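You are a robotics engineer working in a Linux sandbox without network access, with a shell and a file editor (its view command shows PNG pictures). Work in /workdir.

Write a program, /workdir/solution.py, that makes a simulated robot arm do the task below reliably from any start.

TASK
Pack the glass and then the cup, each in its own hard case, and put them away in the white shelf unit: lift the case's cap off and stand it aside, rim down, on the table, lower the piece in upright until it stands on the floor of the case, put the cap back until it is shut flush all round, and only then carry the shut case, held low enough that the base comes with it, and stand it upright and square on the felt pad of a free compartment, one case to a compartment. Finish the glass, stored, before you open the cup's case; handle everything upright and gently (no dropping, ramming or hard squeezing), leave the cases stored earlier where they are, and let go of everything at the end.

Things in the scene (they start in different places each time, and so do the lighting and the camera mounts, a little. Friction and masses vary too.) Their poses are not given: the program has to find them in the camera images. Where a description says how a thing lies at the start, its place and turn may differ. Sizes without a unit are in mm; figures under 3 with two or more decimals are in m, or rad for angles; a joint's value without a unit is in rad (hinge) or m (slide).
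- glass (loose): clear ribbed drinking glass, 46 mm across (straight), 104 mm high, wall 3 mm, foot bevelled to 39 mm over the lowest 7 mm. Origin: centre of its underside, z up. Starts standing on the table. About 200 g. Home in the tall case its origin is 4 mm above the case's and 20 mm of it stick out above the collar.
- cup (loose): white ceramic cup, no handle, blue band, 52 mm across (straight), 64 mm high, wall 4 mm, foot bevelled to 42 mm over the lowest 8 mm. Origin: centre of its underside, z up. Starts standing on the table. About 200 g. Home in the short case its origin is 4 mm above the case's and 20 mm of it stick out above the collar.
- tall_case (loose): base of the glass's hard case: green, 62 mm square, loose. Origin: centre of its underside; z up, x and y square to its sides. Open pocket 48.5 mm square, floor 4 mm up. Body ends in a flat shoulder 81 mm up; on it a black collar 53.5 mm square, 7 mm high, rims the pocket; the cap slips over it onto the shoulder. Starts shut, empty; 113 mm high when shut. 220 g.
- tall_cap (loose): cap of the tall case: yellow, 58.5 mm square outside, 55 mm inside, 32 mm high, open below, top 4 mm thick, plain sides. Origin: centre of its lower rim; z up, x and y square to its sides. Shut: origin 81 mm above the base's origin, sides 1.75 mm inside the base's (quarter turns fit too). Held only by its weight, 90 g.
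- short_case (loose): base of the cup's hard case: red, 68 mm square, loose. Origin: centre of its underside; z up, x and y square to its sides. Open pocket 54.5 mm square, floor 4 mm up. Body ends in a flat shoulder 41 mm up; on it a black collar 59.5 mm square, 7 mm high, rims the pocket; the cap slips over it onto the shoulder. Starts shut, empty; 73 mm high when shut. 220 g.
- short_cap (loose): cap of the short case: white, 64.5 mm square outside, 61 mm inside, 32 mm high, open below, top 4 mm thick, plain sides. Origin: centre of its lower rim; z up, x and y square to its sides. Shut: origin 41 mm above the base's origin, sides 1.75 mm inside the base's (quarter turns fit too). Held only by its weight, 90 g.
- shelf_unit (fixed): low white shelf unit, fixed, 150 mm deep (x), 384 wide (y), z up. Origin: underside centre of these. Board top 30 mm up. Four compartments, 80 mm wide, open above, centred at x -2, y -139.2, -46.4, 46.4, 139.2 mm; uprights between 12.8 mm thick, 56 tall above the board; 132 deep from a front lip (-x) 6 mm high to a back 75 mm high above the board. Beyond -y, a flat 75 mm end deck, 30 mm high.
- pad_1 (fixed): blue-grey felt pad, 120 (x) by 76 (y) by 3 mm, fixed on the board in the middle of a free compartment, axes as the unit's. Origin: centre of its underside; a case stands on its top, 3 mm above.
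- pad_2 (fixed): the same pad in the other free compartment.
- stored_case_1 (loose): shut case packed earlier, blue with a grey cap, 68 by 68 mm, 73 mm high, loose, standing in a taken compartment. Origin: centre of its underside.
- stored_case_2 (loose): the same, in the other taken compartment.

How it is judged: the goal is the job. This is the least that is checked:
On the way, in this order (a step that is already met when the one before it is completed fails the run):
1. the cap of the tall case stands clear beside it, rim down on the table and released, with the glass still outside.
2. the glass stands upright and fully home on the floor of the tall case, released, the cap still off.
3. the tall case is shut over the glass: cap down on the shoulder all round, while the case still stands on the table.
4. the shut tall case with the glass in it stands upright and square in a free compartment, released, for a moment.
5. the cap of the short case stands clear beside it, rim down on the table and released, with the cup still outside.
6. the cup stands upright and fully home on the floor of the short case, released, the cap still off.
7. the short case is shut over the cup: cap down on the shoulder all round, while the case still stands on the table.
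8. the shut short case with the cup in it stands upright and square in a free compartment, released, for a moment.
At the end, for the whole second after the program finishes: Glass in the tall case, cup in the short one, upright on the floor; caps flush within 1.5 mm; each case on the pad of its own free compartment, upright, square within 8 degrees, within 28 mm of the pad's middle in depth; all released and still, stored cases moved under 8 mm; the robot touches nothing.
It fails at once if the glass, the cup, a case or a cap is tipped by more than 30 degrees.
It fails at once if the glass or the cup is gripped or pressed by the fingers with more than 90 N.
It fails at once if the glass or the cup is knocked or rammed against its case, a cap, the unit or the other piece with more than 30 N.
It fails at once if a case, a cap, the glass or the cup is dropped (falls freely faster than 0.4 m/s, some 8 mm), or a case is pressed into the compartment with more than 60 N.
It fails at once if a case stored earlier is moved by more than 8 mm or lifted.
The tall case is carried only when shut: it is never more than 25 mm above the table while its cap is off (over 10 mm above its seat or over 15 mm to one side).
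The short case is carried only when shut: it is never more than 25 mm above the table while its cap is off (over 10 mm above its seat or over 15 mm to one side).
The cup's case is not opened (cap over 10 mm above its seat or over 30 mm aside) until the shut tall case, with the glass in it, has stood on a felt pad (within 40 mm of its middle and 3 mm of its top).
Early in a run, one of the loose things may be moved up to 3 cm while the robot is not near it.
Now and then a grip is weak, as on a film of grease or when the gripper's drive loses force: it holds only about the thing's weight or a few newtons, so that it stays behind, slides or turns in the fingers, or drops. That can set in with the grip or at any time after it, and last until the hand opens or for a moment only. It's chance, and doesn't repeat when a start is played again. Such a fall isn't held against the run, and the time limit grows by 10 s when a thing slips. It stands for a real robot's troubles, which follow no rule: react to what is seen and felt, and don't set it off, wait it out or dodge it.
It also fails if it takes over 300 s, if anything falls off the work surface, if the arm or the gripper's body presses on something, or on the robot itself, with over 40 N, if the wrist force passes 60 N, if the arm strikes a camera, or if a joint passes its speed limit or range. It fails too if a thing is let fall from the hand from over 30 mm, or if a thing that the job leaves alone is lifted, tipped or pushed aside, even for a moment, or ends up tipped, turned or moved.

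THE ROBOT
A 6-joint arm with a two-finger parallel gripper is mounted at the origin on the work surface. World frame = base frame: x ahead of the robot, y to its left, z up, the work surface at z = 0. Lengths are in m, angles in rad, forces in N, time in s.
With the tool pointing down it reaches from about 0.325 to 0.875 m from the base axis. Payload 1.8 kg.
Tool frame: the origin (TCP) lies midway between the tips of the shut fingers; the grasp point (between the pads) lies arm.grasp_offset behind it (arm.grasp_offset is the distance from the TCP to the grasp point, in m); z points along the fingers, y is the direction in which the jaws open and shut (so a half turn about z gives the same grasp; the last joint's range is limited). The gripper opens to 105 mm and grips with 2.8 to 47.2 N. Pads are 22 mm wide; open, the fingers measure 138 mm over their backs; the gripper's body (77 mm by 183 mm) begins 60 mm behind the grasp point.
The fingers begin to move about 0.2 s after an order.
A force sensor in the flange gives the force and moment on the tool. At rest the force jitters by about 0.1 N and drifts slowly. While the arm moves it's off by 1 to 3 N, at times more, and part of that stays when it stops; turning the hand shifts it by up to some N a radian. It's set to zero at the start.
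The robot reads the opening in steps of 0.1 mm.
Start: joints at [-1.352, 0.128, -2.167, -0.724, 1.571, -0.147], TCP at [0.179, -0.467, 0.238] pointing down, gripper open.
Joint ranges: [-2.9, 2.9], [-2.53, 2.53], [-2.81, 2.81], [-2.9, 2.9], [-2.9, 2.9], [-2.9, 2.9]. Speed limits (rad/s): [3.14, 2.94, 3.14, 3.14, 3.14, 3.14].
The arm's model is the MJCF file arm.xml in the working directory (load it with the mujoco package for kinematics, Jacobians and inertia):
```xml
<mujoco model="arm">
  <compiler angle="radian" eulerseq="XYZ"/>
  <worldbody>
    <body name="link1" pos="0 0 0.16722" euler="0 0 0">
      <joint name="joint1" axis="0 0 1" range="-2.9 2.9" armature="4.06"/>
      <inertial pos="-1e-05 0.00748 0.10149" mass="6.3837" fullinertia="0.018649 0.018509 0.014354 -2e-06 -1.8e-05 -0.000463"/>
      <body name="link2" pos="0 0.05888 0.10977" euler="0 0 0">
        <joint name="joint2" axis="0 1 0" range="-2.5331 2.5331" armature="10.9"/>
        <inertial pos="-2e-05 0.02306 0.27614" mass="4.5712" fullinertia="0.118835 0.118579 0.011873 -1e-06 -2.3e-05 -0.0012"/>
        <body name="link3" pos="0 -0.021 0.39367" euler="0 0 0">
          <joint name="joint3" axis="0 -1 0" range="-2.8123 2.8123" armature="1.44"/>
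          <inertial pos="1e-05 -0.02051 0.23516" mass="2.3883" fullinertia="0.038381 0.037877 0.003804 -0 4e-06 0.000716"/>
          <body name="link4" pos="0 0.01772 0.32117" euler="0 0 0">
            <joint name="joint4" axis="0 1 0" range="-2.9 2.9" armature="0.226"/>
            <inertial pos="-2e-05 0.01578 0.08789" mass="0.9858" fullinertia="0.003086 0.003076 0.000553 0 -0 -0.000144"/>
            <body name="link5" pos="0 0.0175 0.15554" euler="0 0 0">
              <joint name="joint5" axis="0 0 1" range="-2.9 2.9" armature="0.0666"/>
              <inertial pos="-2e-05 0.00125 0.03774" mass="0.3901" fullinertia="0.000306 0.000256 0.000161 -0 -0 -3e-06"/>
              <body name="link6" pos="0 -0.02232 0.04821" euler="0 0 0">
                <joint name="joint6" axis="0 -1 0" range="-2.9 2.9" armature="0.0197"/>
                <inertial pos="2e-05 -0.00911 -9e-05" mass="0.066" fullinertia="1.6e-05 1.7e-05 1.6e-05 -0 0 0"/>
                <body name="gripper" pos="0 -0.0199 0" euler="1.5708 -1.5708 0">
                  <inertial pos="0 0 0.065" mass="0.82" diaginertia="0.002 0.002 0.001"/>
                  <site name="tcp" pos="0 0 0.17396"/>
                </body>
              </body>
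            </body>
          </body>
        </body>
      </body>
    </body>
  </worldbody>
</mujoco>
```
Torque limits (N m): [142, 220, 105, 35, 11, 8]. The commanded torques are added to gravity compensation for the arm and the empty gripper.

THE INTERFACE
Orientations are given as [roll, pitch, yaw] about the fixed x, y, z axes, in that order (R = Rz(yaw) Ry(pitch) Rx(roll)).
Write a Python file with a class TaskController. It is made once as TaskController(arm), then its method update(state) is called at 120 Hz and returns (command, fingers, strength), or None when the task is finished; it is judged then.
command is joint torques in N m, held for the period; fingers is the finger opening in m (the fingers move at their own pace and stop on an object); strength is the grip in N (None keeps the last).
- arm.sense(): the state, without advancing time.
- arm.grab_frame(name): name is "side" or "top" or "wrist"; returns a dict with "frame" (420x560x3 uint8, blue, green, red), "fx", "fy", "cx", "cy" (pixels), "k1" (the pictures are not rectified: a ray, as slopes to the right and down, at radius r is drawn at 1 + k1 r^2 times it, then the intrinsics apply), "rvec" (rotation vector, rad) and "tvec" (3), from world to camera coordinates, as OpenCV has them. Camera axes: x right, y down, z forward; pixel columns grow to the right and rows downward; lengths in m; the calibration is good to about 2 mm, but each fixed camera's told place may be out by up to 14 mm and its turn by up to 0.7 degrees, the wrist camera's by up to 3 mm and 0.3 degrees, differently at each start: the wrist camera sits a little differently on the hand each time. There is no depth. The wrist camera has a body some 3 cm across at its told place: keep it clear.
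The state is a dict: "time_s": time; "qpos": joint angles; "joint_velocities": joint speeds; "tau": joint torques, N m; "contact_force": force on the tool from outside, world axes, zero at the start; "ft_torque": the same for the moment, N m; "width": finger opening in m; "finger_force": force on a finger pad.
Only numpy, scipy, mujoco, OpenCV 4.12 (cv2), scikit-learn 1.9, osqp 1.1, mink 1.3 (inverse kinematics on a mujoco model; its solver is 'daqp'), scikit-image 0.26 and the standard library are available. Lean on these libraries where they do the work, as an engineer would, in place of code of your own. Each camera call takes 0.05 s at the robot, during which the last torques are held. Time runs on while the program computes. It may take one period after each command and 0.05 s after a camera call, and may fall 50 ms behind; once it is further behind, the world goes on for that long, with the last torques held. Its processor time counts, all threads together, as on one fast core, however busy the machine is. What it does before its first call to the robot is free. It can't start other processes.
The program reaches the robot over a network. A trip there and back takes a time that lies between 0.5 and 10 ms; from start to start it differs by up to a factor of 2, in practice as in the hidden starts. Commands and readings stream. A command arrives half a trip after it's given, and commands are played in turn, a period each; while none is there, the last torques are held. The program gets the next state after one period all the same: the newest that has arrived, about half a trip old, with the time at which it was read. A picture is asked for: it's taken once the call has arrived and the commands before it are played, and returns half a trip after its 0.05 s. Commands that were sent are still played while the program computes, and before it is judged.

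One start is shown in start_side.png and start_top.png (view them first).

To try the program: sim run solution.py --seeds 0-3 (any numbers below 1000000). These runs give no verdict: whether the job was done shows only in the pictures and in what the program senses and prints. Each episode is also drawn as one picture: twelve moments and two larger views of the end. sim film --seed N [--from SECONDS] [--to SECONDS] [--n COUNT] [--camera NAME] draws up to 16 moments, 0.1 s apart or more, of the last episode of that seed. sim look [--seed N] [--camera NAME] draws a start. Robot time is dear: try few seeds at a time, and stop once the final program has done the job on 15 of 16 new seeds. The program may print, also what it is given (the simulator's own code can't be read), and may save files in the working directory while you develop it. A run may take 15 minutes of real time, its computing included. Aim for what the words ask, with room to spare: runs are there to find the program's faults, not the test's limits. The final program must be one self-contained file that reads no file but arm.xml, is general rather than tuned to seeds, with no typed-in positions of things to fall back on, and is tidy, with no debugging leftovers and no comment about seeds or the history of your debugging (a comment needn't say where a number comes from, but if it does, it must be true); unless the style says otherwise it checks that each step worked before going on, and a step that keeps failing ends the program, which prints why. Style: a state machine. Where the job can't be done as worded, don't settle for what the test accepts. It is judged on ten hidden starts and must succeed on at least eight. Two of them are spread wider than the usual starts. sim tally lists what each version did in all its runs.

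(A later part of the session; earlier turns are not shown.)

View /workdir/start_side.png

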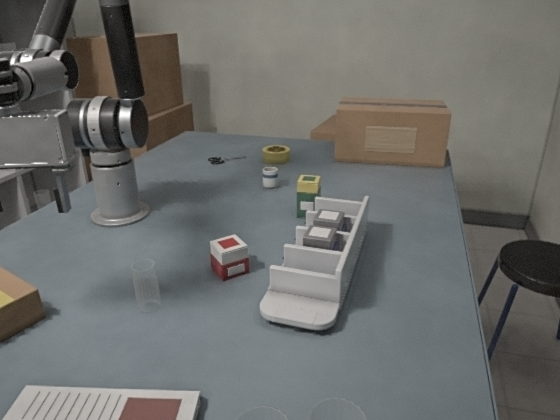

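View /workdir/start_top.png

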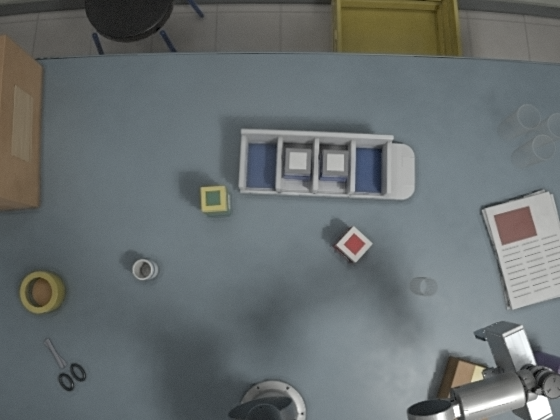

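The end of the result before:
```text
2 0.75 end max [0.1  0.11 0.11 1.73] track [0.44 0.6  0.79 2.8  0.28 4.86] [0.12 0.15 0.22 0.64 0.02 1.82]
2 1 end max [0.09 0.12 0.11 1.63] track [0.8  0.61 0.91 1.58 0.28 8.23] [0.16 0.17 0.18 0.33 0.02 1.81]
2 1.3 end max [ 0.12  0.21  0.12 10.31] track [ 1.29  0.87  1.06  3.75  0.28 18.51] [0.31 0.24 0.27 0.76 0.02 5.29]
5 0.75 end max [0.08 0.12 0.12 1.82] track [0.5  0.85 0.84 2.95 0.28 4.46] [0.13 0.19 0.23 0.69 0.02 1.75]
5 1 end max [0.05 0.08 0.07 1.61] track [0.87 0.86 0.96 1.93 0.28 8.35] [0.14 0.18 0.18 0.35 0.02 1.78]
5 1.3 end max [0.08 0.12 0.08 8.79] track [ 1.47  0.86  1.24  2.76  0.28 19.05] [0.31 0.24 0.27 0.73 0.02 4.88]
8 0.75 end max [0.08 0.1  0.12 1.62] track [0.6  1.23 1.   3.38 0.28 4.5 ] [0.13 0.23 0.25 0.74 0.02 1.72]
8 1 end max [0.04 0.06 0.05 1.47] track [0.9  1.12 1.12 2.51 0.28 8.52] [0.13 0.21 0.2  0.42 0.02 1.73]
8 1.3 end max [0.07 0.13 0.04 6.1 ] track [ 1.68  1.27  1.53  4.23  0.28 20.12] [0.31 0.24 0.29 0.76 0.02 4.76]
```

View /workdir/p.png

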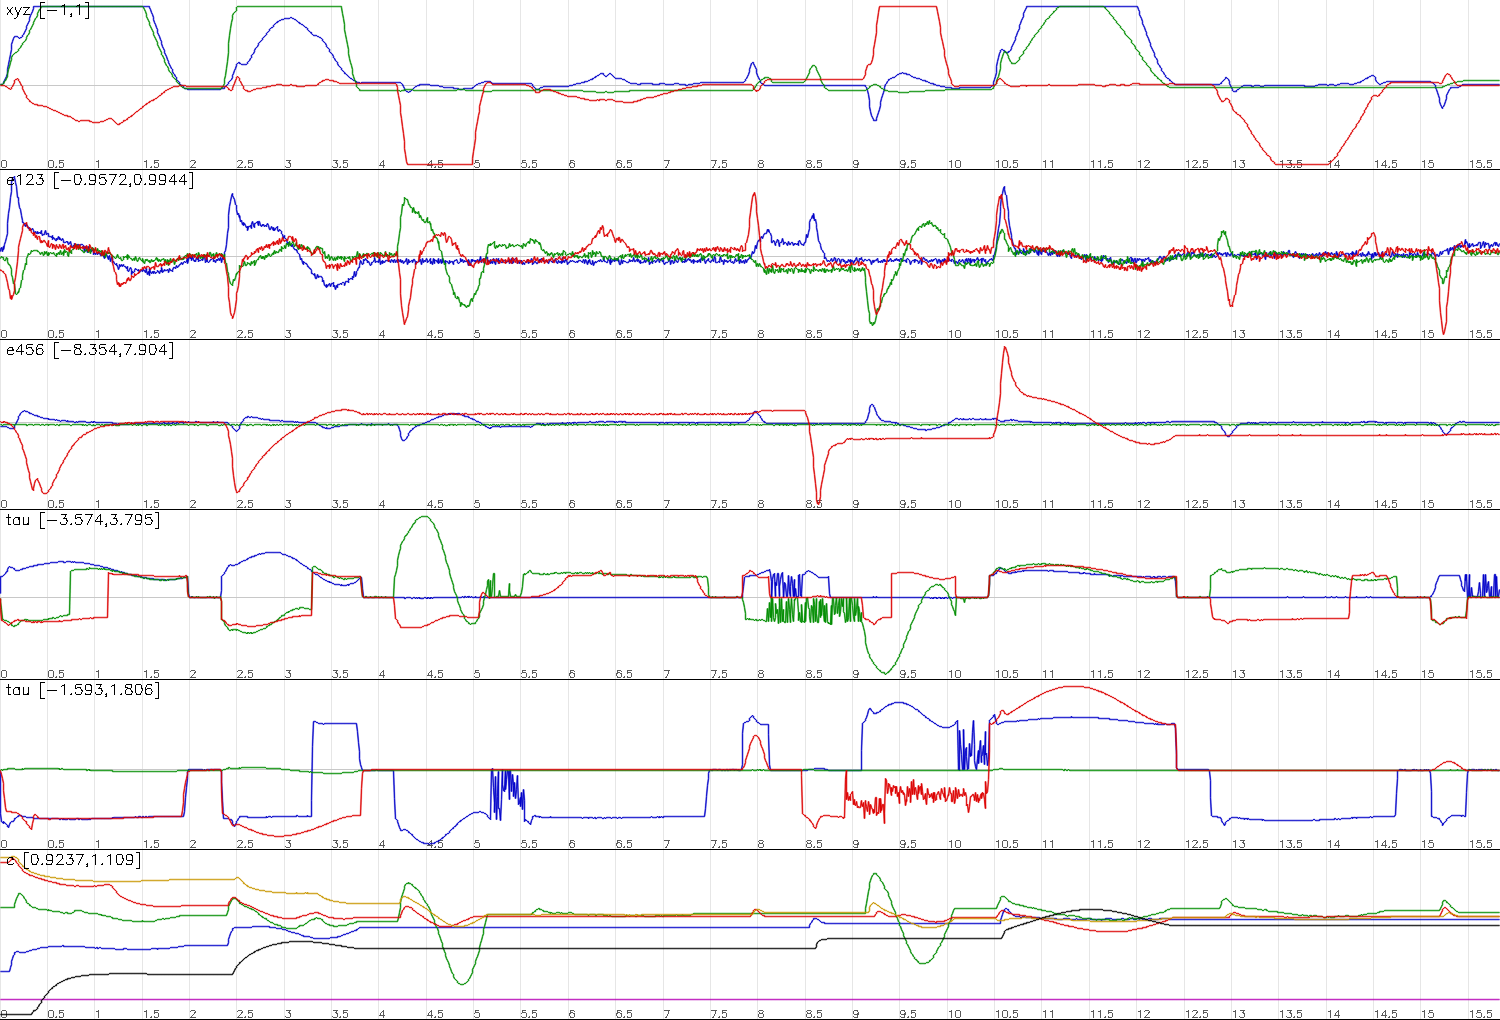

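```bash
cd /workdir; python - <<'E'
import pickle,numpy as np,cv2
L,F=pickle.load(open('data/p1.pkl','rb'))
def c(i,x,y,r=70): return cv2.resize(cv2.getRectSubPix(F[i]['frame'],(2*r,2*r),(x,y)),(500,500),interpolation=cv2.INTER_CUBIC)
I=[c(7,410,190),c(11,130,240),c(9,307,210,50),c(10,267,197,50),c(11,297,230,50),c(0,183,263,25)]
cv2.imwrite('m.png',np.vstack([np.hstack(I[:3]),np.hstack(I[3:])]))
E
```

View /workdir/m.png

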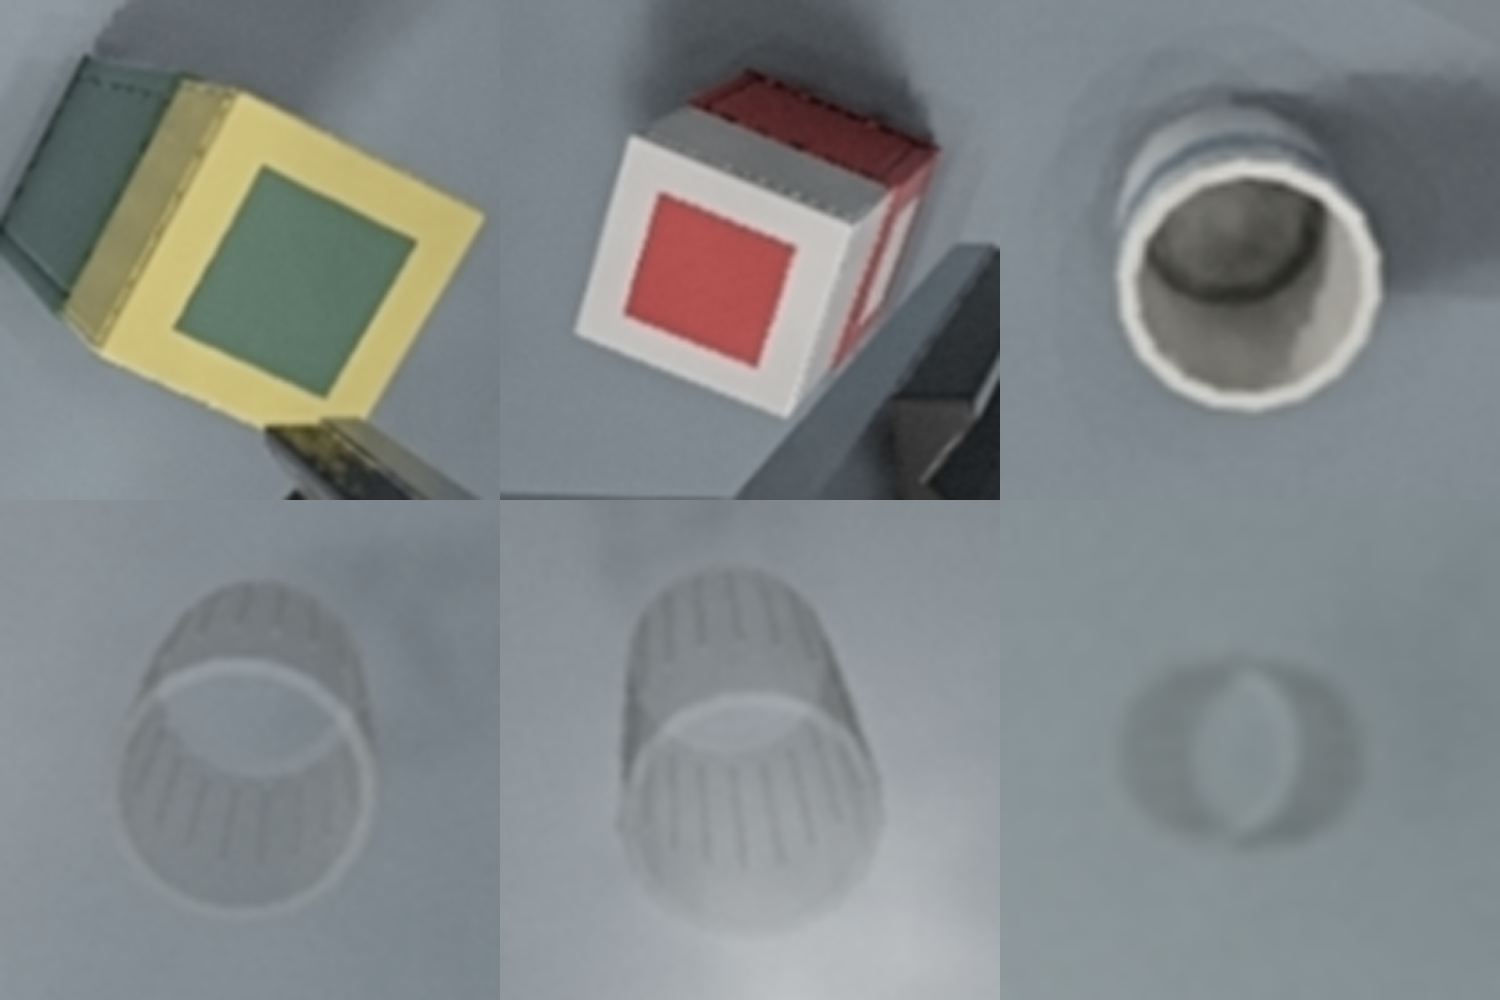

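```bash
cd /workdir; cat > dev/c_vision.py <<'E'
# --------------------------------------------------------------------------------------- vision

class Outline:
    """Points on a thing's edges, in its own frame, with the edges' directions.

    A point with a non-zero `facing` lies on a side wall and shows only from that side.
    """

    def __init__(self, points, tangents, facing):
        self.points, self.tangents, self.facing = points, tangents, facing

    def __add__(self, other):
        return Outline(np.r_[self.points, other.points], np.r_[self.tangents, other.tangents],
                       np.r_[self.facing, other.facing])

    @staticmethod
    def line(a, b, count, facing=(0, 0, 0)):
        a, b = np.array(a), np.array(b)
        points = a + np.linspace(0.1, 0.9, count)[:, None] * (b - a)
        return Outline(points, np.tile((b - a) / np.linalg.norm(b - a), (count, 1)),
                       np.tile(facing, (count, 1)))

    @staticmethod
    def square(side, z, wall=False):
        h = side / 2
        sides = [Outline.line(r @ [h, -h, z], r @ [h, h, z], 10, r[:, 0] * wall)
                 for r in map(rot_z, QUARTER * np.arange(4))]
        return sum(sides[1:], sides[0])

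    @staticmethod
    def circle(diameter, z, wall=False):
        a = np.linspace(0, 2 * np.pi, 48, endpoint=False)
        out = np.c_[np.cos(a), np.sin(a), 0 * a]
        return Outline(out * diameter / 2 + [0, 0, z], np.cross([0, 0, 1], out), out * wall)

    def placed(self, pose, tilt=(0, 0)):
        rot = Rotation.from_rotvec([*tilt, 0]).as_matrix() @ rot_z(pose[3])
        return Outline(self.points @ rot.T + pose[:3], self.tangents @ rot.T, self.facing @ rot.T)


class View:
    """A picture with its camera. `tool` is the TCP's position and rotation for a wrist picture."""

    def __init__(self, shot, tool=None, width=0.0):
        self.image = cv2.GaussianBlur(shot["frame"].astype(np.float32), (0, 0), 0.7)
        self.shot, self.tool = shot, tool
        self.correct(np.zeros(8))
        self.valid = np.zeros(self.image.shape[:2], np.uint8)
        self.valid[3:-3, 3:-3] = 1
        if tool is not None:
            self.mask_hand(width)

    def correct(self, error):
        """Apply a calibration: shift and turn in the camera's axes, focal scale, distortion."""
        shot = self.shot
        told = cv2.Rodrigues(np.array(shot["rvec"], float))[0]
        self.rot = cv2.Rodrigues(error[3:6])[0] @ told
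        self.centre = told.T @ (error[:3] - np.ravel(shot["tvec"]))
        self.focal = np.array([shot["fx"], shot["fy"]]) * (1 + error[6])
        self.k1 = shot["k1"] + error[7]

    def project(self, points):
        cam = (points - self.centre) @ self.rot.T
        ray = cam[..., :2] / np.maximum(cam[..., 2:], 1e-3)
        r2 = np.minimum((ray ** 2).sum(-1, keepdims=True), 2.0)
        return ray * (1 + self.k1 * r2) * self.focal + [self.shot["cx"], self.shot["cy"]]

    def mask_hand(self, width):
        p, rot = self.tool
        half = width / 2 / MM
        self.hide([[x, y, -71] for x in (15, 39) for y in (-60, 60)], p, rot)
        self.valid[int(self.project(p + rot @ [0.039, 0, -0.071])[1]) - 3:] = 0
        for s in (-1, 1):
            finger = [[x, s * (half + y), z] for x in (-14, 14)
                      for y, z in ((-2, 1), (10, 1), (-2, -60), (22, -60))]
            carriage = [[x, s * (half + y), z] for x in (0, 33) for y in (0, 48) for z in (-62, -72)]
            self.hide(finger, p, rot)
            self.hide(carriage, p, rot)

    def hide(self, corners_mm, p, rot):
        pixels = self.project(np.array(corners_mm) * MM @ rot.T + p)
        cv2.fillConvexPoly(self.valid, cv2.convexHull(pixels.astype(np.int32)), 0)

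    def sample(self, pixels, image=None):
        return cv2.remap(self.image if image is None else image, pixels.astype(np.float32), None,
                         cv2.INTER_LINEAR)

    def shows(self, pixels):
        return self.sample(pixels.reshape(1, -1, 2), self.valid)[0] > 0

    def plan_view(self, centre, z, cells, step):
        """The picture as laid out on the level plane z; rows run along x, columns along y."""
        ticks = np.arange(-cells, cells + 1) * step
        grid = np.stack(np.meshgrid(centre[0] + ticks, centre[1] + ticks, z, indexing="ij"), -1)
        pixels = self.project(grid[:, :, 0])
        return self.sample(pixels), self.sample(pixels, self.valid)

    def edge_field(self, centre, z, cells, step, contrast):
        """Edge directions on the plane z as double-angle vectors; 1 long where well above `contrast`."""
        image, valid = self.plan_view(centre, z, cells, step)
        pixel = np.linalg.norm(self.centre - [*centre[:2], z]) / self.focal[0]
        gx = cv2.Sobel(image, cv2.CV_32F, 0, 1, scale=min(pixel / step, 2) / 8)
        gy = cv2.Sobel(image, cv2.CV_32F, 1, 0, scale=min(pixel / step, 2) / 8)
        xx, yy, xy = (gx * gx).sum(2), (gy * gy).sum(2), (gx * gy).sum(2)
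        weight = cv2.erode(valid, None) / (xx + yy + contrast ** 2)
        return np.stack([(xx - yy) * weight, 2 * xy * weight]).astype(np.float32)

    def find_edges(self, outline, reach, contrast):
        """For each visible point of a placed outline, the best edge within `reach` pixels across it."""
        pixels = self.project(outline.points)
        along = self.project(outline.points + MM * outline.tangents) - pixels
        normals = along[:, ::-1] * [1, -1] / np.linalg.norm(along, axis=1, keepdims=True)
        sight = self.centre - outline.points
        facing = (outline.facing * sight).sum(1) / np.linalg.norm(sight, axis=1)
        visible = self.shows(pixels) & ((facing > 0.12) | ~outline.facing.any(1))
        offsets = np.arange(-reach - 1, reach + 1.01, 0.5)
        across = pixels[:, None] + offsets[:, None] * normals[:, None]
        side = (normals[:, ::-1] * [1, -1])[:, None]
        profile = sum(self.sample(across + k * side) for k in (-1.2, 0, 1.2)) / 3
        slope = np.linalg.norm(profile[:, 2:] - profile[:, :-2], axis=2)
        left, mid, right = slope[:, :-2], slope[:, 1:-1], slope[:, 2:]
        offsets = offsets[2:-2]
        merit = mid * (mid >= left) * (mid > right) * np.exp(-(offsets / reach) ** 2)
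        best = np.arange(len(pixels)), merit.argmax(1)
        bend = np.minimum(left[best] - 2 * mid[best] + right[best], -1e-6)
        offset = offsets[best[1]] + 0.25 * (left[best] - right[best]) / bend
        index = np.flatnonzero(visible & (merit[best] > 0) & (mid[best] > contrast))
        return EdgeMatch(self, index, (pixels + offset[:, None] * normals)[index], normals[index],
                         visible.sum())

    def colour_at(self, points):
        """Median colour (blue, green, red) over those of the points that show, or None."""
        pixels = self.project(points)
        shown = self.shows(pixels)
        return np.median(self.sample(pixels[None])[0, shown], 0) if shown.any() else None


@dataclass
class EdgeMatch:
    view: View
    index: np.ndarray
    pixels: np.ndarray
    normals: np.ndarray
    visible: int

    def residuals(self, points):
        return ((self.view.project(points[self.index]) - self.pixels) * self.normals).sum(1)


@dataclass
class Fit:
    pose: np.ndarray
    tilt: np.ndarray
    support: float      # share of the visible outline that lies on an edge in the picture
    points: int


def search(views, outline, centre, radius, yaws, step=MM, contrast=4.0, allowed=None, count=1):
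    """The level poses near `centre` at which the outline lies best along the pictures' edges."""
    reach = int(radius / step)
    cells = reach + int(np.linalg.norm(outline.points[:, :2], axis=1).max() / step) + 2
    scores = np.zeros((len(yaws), 2 * reach + 1, 2 * reach + 1), np.float32)
    top = ~outline.facing.any(1)
    for z in np.unique(outline.points[top, 2]):
        field = sum(v.edge_field(centre, centre[2] + z, cells, step, contrast) for v in views)
        level = top & (outline.points[:, 2] == z)
        for score, yaw in zip(scores, yaws):
            corners = np.rint(outline.points[level] @ rot_z(yaw).T / step).astype(int) + cells - reach
            angles = 2 * (bearing(outline.tangents[level].T) + yaw + QUARTER)
            for (i, j, _), c, s in zip(corners, np.cos(angles).tolist(), np.sin(angles).tolist()):
                window = field[:, i:i + 2 * reach + 1, j:j + 2 * reach + 1]
                score += c * window[0] + s * window[1]
    ticks = np.arange(-reach, reach + 1) * step
    x, y = np.meshgrid(centre[0] + ticks, centre[1] + ticks, indexing="ij")
    best = scores.max(0) - (0 if allowed is None else 1e6 * ~allowed(x, y))
    poses = []
    for _ in range(count):
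        i, j = np.unravel_index(best.argmax(), best.shape)
        poses.append(np.array([x[i, j], y[i, j], centre[2], yaws[scores[:, i, j].argmax()]]))
        best[np.hypot(x - x[i, j], y - y[i, j]) < max(3 * step, radius / 15)] = -1e6
    return poses


def fit(views, outline, pose, free=(0, 1, 3), contrast=4.0, reaches=(3, 2, 1.5)):
    """Refine a pose on the edges; `free` indexes (x, y, z, yaw, tilt about x, tilt about y)."""
    state, free = np.r_[pose, 0, 0], list(free)

    def residuals(change):
        trial = state.copy()
        trial[free] += change
        points = outline.placed(trial[:4], trial[4:]).points
        return np.concatenate([m.residuals(points) for m in matches] + [20 * change])

    for reach in reaches:
        placed = outline.placed(state[:4], state[4:])
        matches = [view.find_edges(placed, reach, contrast) for view in views]
        result = least_squares(residuals, np.zeros(len(free)), loss="cauchy", f_scale=reach / 4,
                               x_scale="jac", max_nfev=8)
        state[free] += result.x
    good = int((abs(result.fun[:-len(free)]) < 0.7).sum())
    return Fit(state[:4], state[4:], good / max(sum(m.visible for m in matches), 1), good)


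def calibrate(views, outline, poses):
    """The wrist camera's calibration error, from views of one still thing.

    `poses` are the thing's poses as seen in each view. Returns the error, the thing's pose and
    the median residual in pixels.
    """
    prior = np.array([3 * MM] * 3 + [0.008] * 3 + [0.005, 0.005])
    matches = [v.find_edges(outline.placed(p), 1.5, 4.0) for v, p in zip(views, poses)]
    start = np.mean(poses, 0)

    def residuals(x):
        points = outline.placed(start + [x[8], x[9], 0, x[10]]).points
        for view in views:
            view.correct(x[:8])
        return np.concatenate([m.residuals(points) for m in matches] + [0.5 * x[:8] / prior])

    result = least_squares(residuals, np.zeros(11), x_scale="jac", max_nfev=6)
    result = least_squares(residuals, result.x, loss="soft_l1", f_scale=0.3, x_scale="jac", max_nfev=10)
    x = result.x
    return x[:8], start + [x[8], x[9], 0, x[10]], np.median(abs(residuals(x)))


E
cat > dev/t1.py <<'E'
exec(''.join(open(f'dev/{n}.py').read() for n in('a_head','b_servo','c_vision')))
import pickle,time
np.set_printoptions(precision=4,suppress=True,linewidth=150)
L,F=pickle.load(open('data/p1.pkl','rb'));S=Servo()
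V=[View(f,S.frame(f['q']) if f['name']=='wrist' else None,f['w']) for f in F]
cap=Outline.square(.0585,.032)+Outline.square(.0585*.6,.032)
P=[]
for i in (0,2,6,7):
    t=time.time();p=search([V[i]],cap,np.array([.37,-.34,.081]),.06,np.arange(0,QUARTER,.06),step=1.5*MM)[0];t1=time.time()
    f=fit([V[i]],cap,p);print(i,f,t1-t,time.time()-t1,fit([V[i]],cap,f.pose,(0,1,2,3)));P.append(f.pose)
e,p,r=calibrate([V[2],V[6],V[7]],cap,P[1:]);print(e,p,r)
ims=[]
for i in (3,4,5):
    im=F[i]['frame'].copy();im[V[i].valid==0,2]=200;ims.append(im)
ims=[np.hstack(ims)]
for z in (.086,.033):
    r=[]
    for i in (13,12):
        V[i].correct(e);r.append(V[i].plan_view([.64,-.1],z,420,.0006)[0][:,:840].astype(np.uint8)[200:660])
    ims.append(np.hstack(r))
cv2.imwrite('m.png',np.vstack(ims))
E
python dev/t1.py
```

View /workdir/m.png

```text
0 Fit(pose=array([ 0.3662, -0.3735,  0.081 ,  0.4387]), tilt=array([0., 0.]), support=np.float64(0.8875), points=71) 0.04823637008666992 0.017675161361694336 Fit(pose=array([ 0.3664, -0.369 ,  0.0948,  0.4387]), tilt=array([0., 0.]), support=np.float64(0.8875), points=71)
2 Fit(pose=array([ 0.3602, -0.3724,  0.081 ,  0.46  ]), tilt=array([0., 0.]), support=np.float64(0.7045454545454546), points=31) 0.02958059310913086 0.010980606079101562 Fit(pose=array([ 0.3602, -0.3724,  0.081 ,  0.4596]), tilt=array([0., 0.]), support=np.float64(0.7045454545454546), points=31)
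6 Fit(pose=array([ 0.36  , -0.3729,  0.081 ,  0.4484]), tilt=array([0., 0.]), support=np.float64(0.75), points=60) 0.029924869537353516 0.01024007797241211 Fit(pose=array([ 0.3599, -0.373 ,  0.0797,  0.4487]), tilt=array([0., 0.]), support=np.float64(0.75), points=60)
7 Fit(pose=array([ 0.3584, -0.374 ,  0.081 ,  0.4469]), tilt=array([0., 0.]), support=np.float64(0.4444444444444444), points=28) 0.027135610580444336 0.01387166976928711 Fit(pose=array([ 0.3587, -0.3738,  0.0805,  0.4482]), tilt=array([0., 0.]), support=np.float64(0.5555555555555556), points=35)
[ 0.0001 -0.0012 -0.     -0.0057 -0.0044 -0.0033 -0.0002 -0.0017] [ 0.3595 -0.3762  0.081   0.4455] 0.36841412433012644
```

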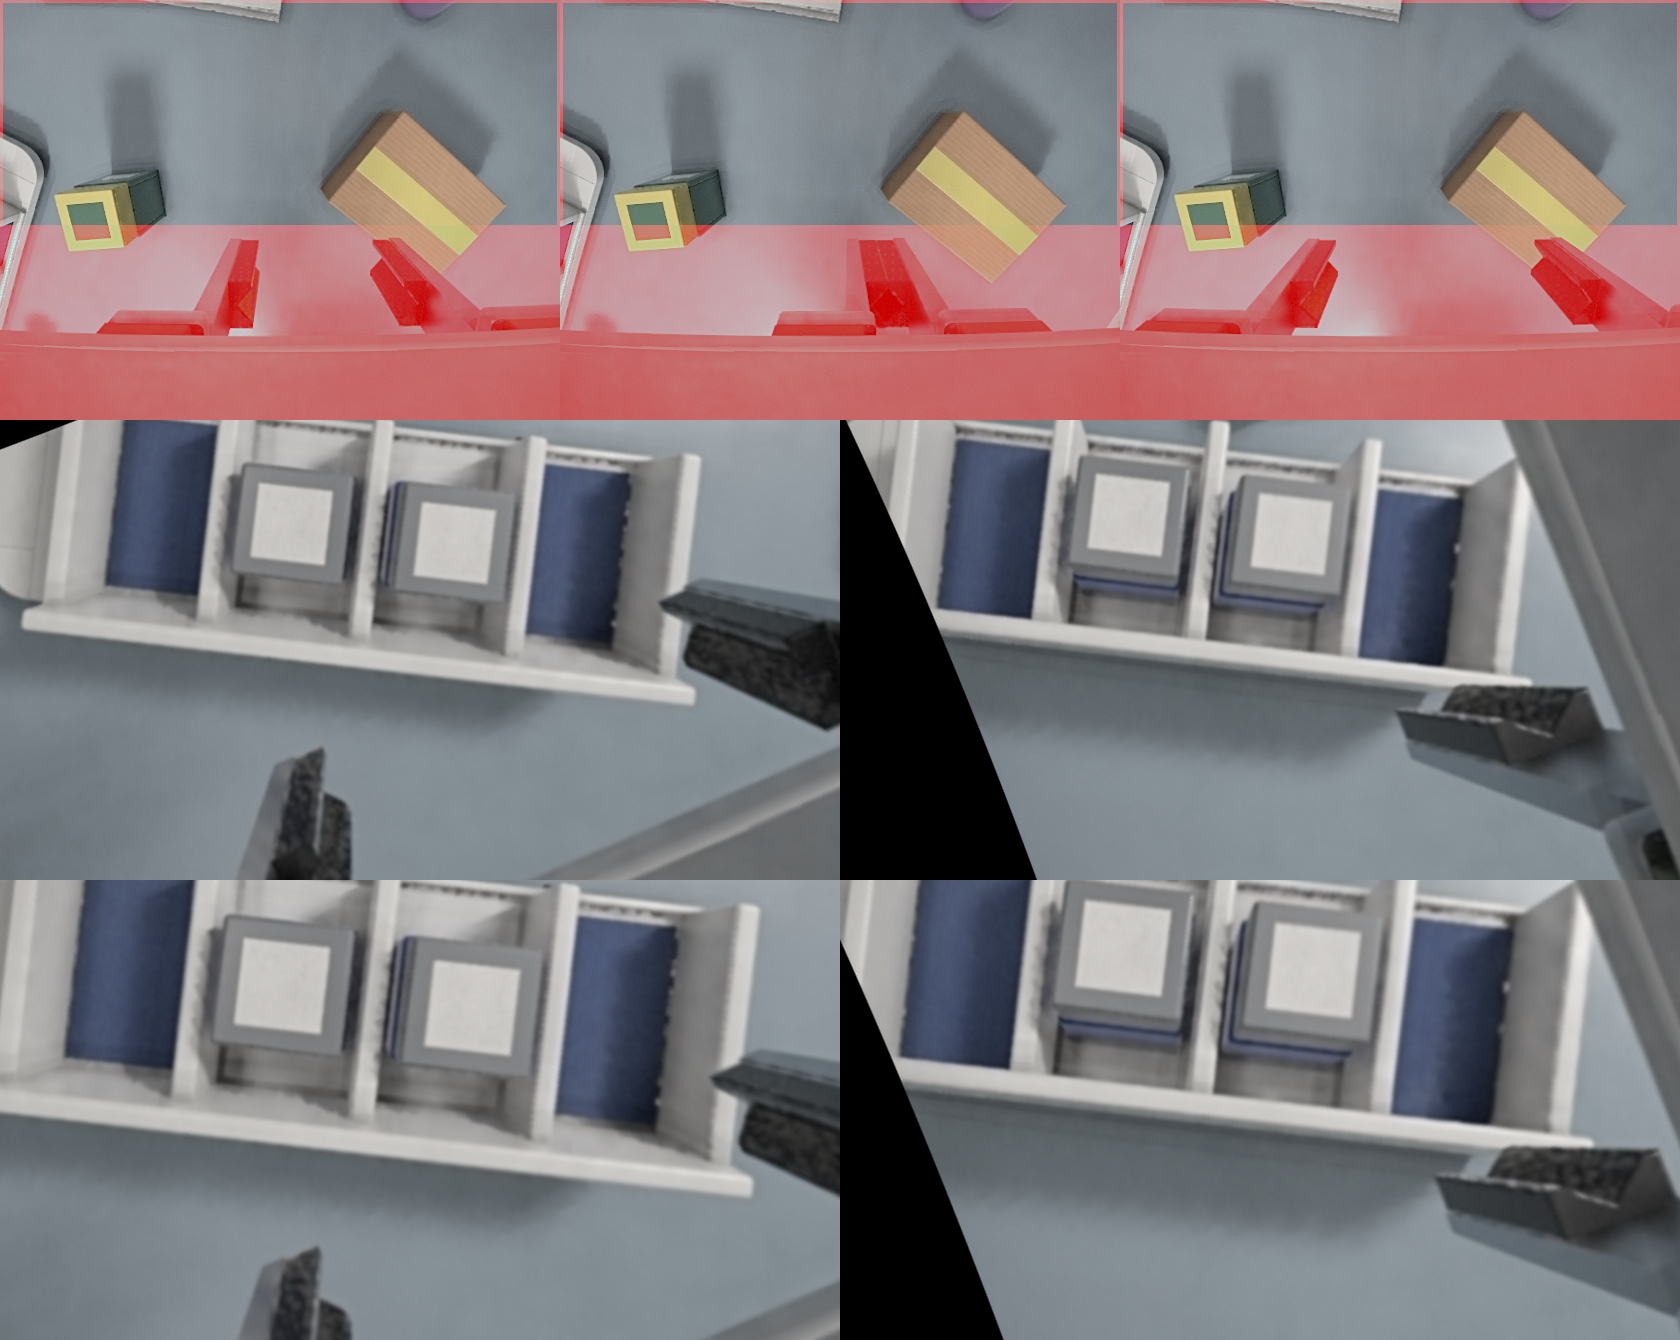

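```bash
cd /workdir; python - <<'E'
s=open('dev/c_vision.py').read()
a=s.index('    def mask_hand');b=s.index('    def sample')
s=s[:a]+'''    def mask_hand(self, width):
        """Blank the gripper's body, along the bottom of the picture, and the fingers."""
        p, rot = self.tool
        self.valid[int(0.76 * len(self.valid)):] = 0
        for s in (-1, 1):
            finger = [[x, s * (width / 2 / MM + y), z] for x in (-12, 11)
                      for y, z in ((-2, 1), (11, 1), (-2, -60), (18, -60))]
            pixels = self.project(np.array(finger) * MM @ rot.T + p)
            cv2.fillConvexPoly(self.valid, cv2.convexHull(pixels.astype(np.int32)), 0)

'''+s[b:]
open('dev/c_vision.py','w').write(s)
E
cat > dev/t2.py <<'E'
exec(open('dev/t1.py').read().split('cap=Outline')[0])
for i,c,z,side in ((6,(.36,-.373),.081,.0585),(7,(.36,-.373),.081,.0585),(11,(.53,.30),.041,.0645)):
  o=Outline.square(side,.032)
  p=search([V[i]],o+Outline.square(side*.58,.032),np.array([*c,z]),.06,np.arange(0,QUARTER,.06),step=1.5*MM)[0]
  for sd in (side,side*.58):
    for k in range(2):
        f=fit([V[i]],Outline.square(sd,.032),p);oo=Outline.square(sd,.032).placed(f.pose);m=V[i].find_edges(oo,2,4)
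        r=m.residuals(oo.points);sc=np.linalg.norm(V[i].centre-f.pose[:3]-[0,0,.032])/310
        out=np.sign(((m.pixels-V[i].project(f.pose[:3]+[0,0,.032]))*m.normals).sum(1));sd-=2*np.median(r*out)*sc
    print(i,f.pose,sd,sd/side,f.support,r.std())
im=[F[i]['frame'].copy() for i in (3,4,5)]
for k,i in enumerate((3,4,5)): im[k][V[i].valid==0,2]=200
cv2.imwrite('m.png',np.hstack(im))
E
python dev/t2.py
```

View /workdir/m.png

```text
6 [ 0.36  -0.373  0.081  0.448] 0.05804120258135202 0.9921573090829405 1.0 0.17098837278859427
6 [ 0.3601 -0.3721  0.081   0.451 ] 0.034382584904261916 0.5877364940899472 0.75 0.807999575595394
7 [ 0.3587 -0.3741  0.081   0.4471] 0.0578411783223217 0.988738090979858 1.0 0.163724155894884
7 [ 0.3592 -0.3729  0.081   0.4497] 0.03396431181826758 0.5805865268079928 0.5 0.2400679902698733
11 [0.5501 0.3082 0.041  1.4976] 0.0645182463212997 1.0002828887023207 1.0 0.11273765589590425
11 [0.5522 0.3097 0.041  1.4926] 0.0374062559850139 0.5799419532560295 0.5 0.06498301258510575
```

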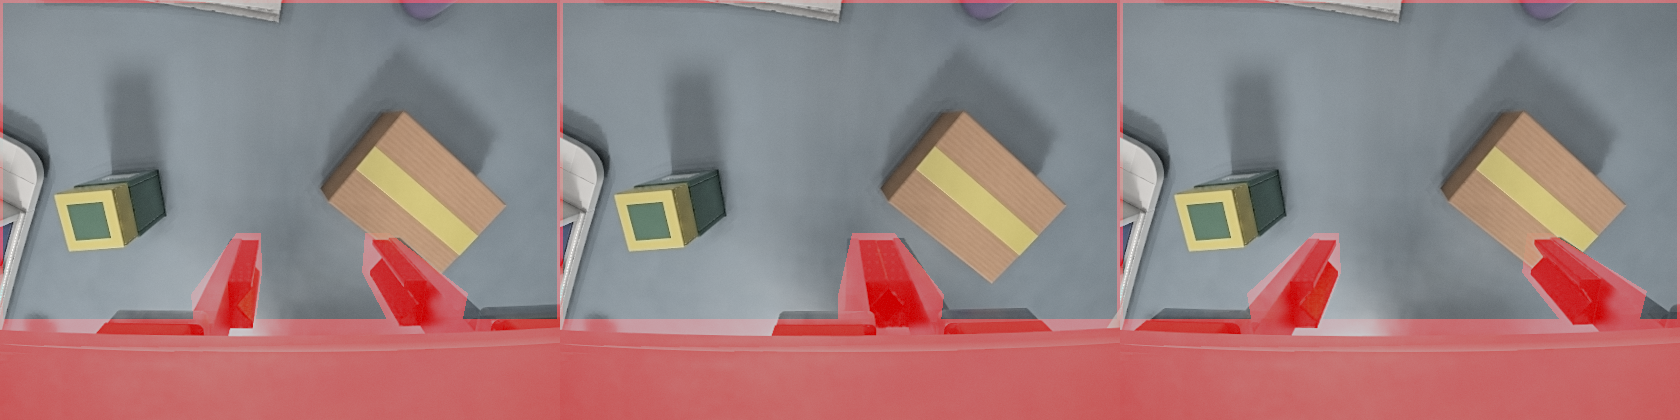

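```bash
cd /workdir; cat > dev/t2.py <<'E'
exec(open('dev/t1.py').read().split('cap=Outline')[0])
for i,c,z,side in ((6,(.36,-.373),.081,.0585),(7,(.36,-.373),.081,.0585),(11,(.53,.30),.041,.0645)):
  o=Outline.square(side,.032)
  p=search([V[i]],o,np.array([*c,z]),.06,np.arange(0,QUARTER,.06),step=1.5*MM)[0]
  f=fit([V[i]],o,p)
  for sd in (side,side*.6):
        oo=Outline.square(sd,.032).placed(f.pose);m=V[i].find_edges(oo,4,4)
        r=m.residuals(oo.points);sc=np.linalg.norm(V[i].centre-f.pose[:3]-[0,0,.032])/310
        out=np.sign(((m.pixels-V[i].project(f.pose[:3]+[0,0,.032]))*m.normals).sum(1));d=sd/2-r*out*sc
        print(i,np.array([np.median(d[m.index//10==k])*2000 for k in range(4)]))
E
python dev/t2.py
```

```text
6 [58.2265 57.9309 58.0867 57.844 ]
6 [35.2336 35.7811 37.5311 37.2196]
7 [58.2631 57.627  57.0146 58.294 ]
7 [36.4435 35.3912 36.9899 37.9407]
11 [64.509  64.7591 64.4826 64.6456]
11 [40.6035 38.7334 39.6258 41.5771]
```

```bash
cd /workdir; cat > dev/t3.py <<'E'
exec(open('dev/t1.py').read().split('cap=Outline')[0])
ims=[]
for i,c,z,side in ((6,(.36,-.373),.081,.0585),(7,(.36,-.373),.081,.0585),(11,(.53,.30),.041,.0645)):
  o=Outline.square(side,.032)
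  p=search([V[i]],o,np.array([*c,z]),.06,np.arange(0,QUARTER,.06),step=1.5*MM)[0]
  f=fit([V[i]],o,p);u=V[i].project(f.pose[:3]+[0,0,.032]).astype(int)
  im=F[i]['frame'][u[1]-56:u[1]+56,u[0]-56:u[0]+56];y=cv2.cvtColor(im,cv2.COLOR_BGR2YCrCb)
  ims.append(np.hstack([cv2.resize(cv2.normalize(y[...,k].copy(),None,0,255,cv2.NORM_MINMAX),None,fx=5,fy=5,interpolation=0) for k in range(3)]))
  if i==6: print(y[56].T)
cv2.imwrite('m.png',np.vstack(ims))
E
python dev/t3.py
```

View /workdir/m.png

```text
[[142 141 143 140 141 137 136 138 137 133 133 132 134 134 134 131 126 129 125 130 127 110  83  97 159 183 188 187 186 185 186 185 186 186 188 190
  178 132 108 112 115 115 115 114 114 118 117 118 112 115 116 116 116 116 116 117 116 116 114 114 116 115 115 116 114 116 116 116 114 115 115 114
  115 115 115 112 112 105 150 181 185 182 182 181 181 182 180 183 185 182 148 130 132 131 133 131 132 129 132 131 130 133 134 133 132 133 134 132
  134 130 133 132]
 [122 123 122 123 123 122 122 123 122 123 123 123 123 123 123 123 124 123 123 123 123 124 127 129 132 135 138 139 139 139 139 139 139 139 138 136
  132 128 124 121 119 119 118 118 119 118 119 118 118 119 119 119 118 118 118 118 118 119 119 119 118 118 119 118 119 119 118 119 118 118 119 119
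  119 119 119 120 122 125 129 134 137 139 139 139 139 139 139 139 137 134 132 128 126 124 124 124 123 123 123 123 123 123 123 122 123 122 122 123
  123 123 122 123]
 [132 133 132 133 133 132 132 133 132 132 133 132 133 133 132 133 133 132 131 131 129 126 122 116 109 102  98  95  94  94  94  94  94  95  96 100
  105 111 117 121 123 125 125 125 125 125 125 125 125 125 125 125 125 125 125 125 125 125 125 125 125 125 125 125 125 125 125 125 125 125 125 125
  125 125 124 123 120 115 109 103  99  96  95  94  94  94  95  96 100 106 113 121 126 130 131 133 133 133 133 133 133 133 133 132 133 132 132 133
  133 133 133 133]]
```

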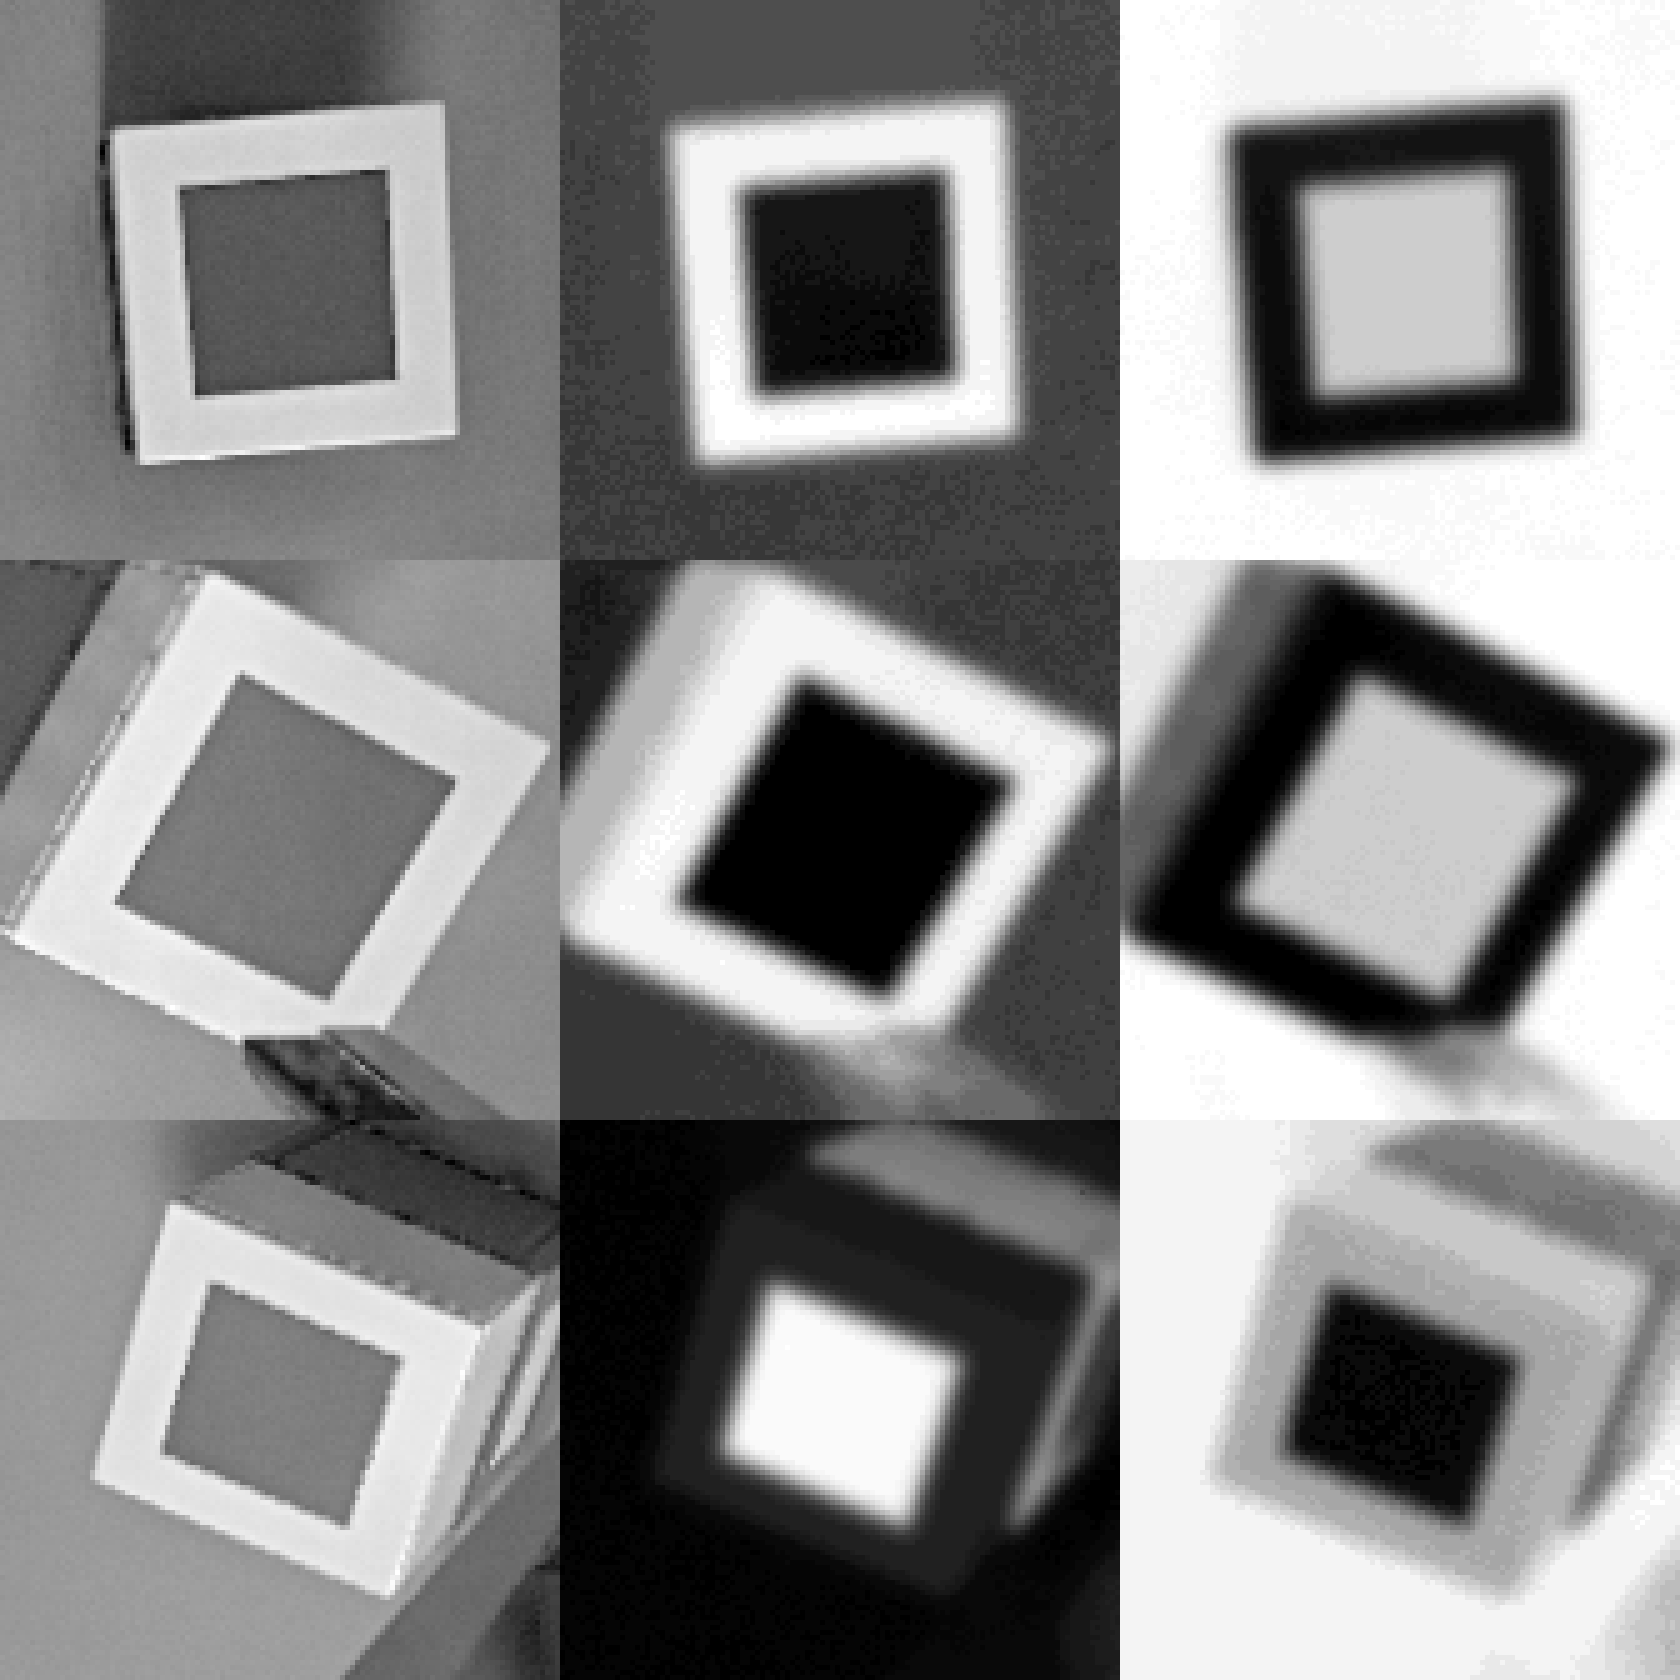

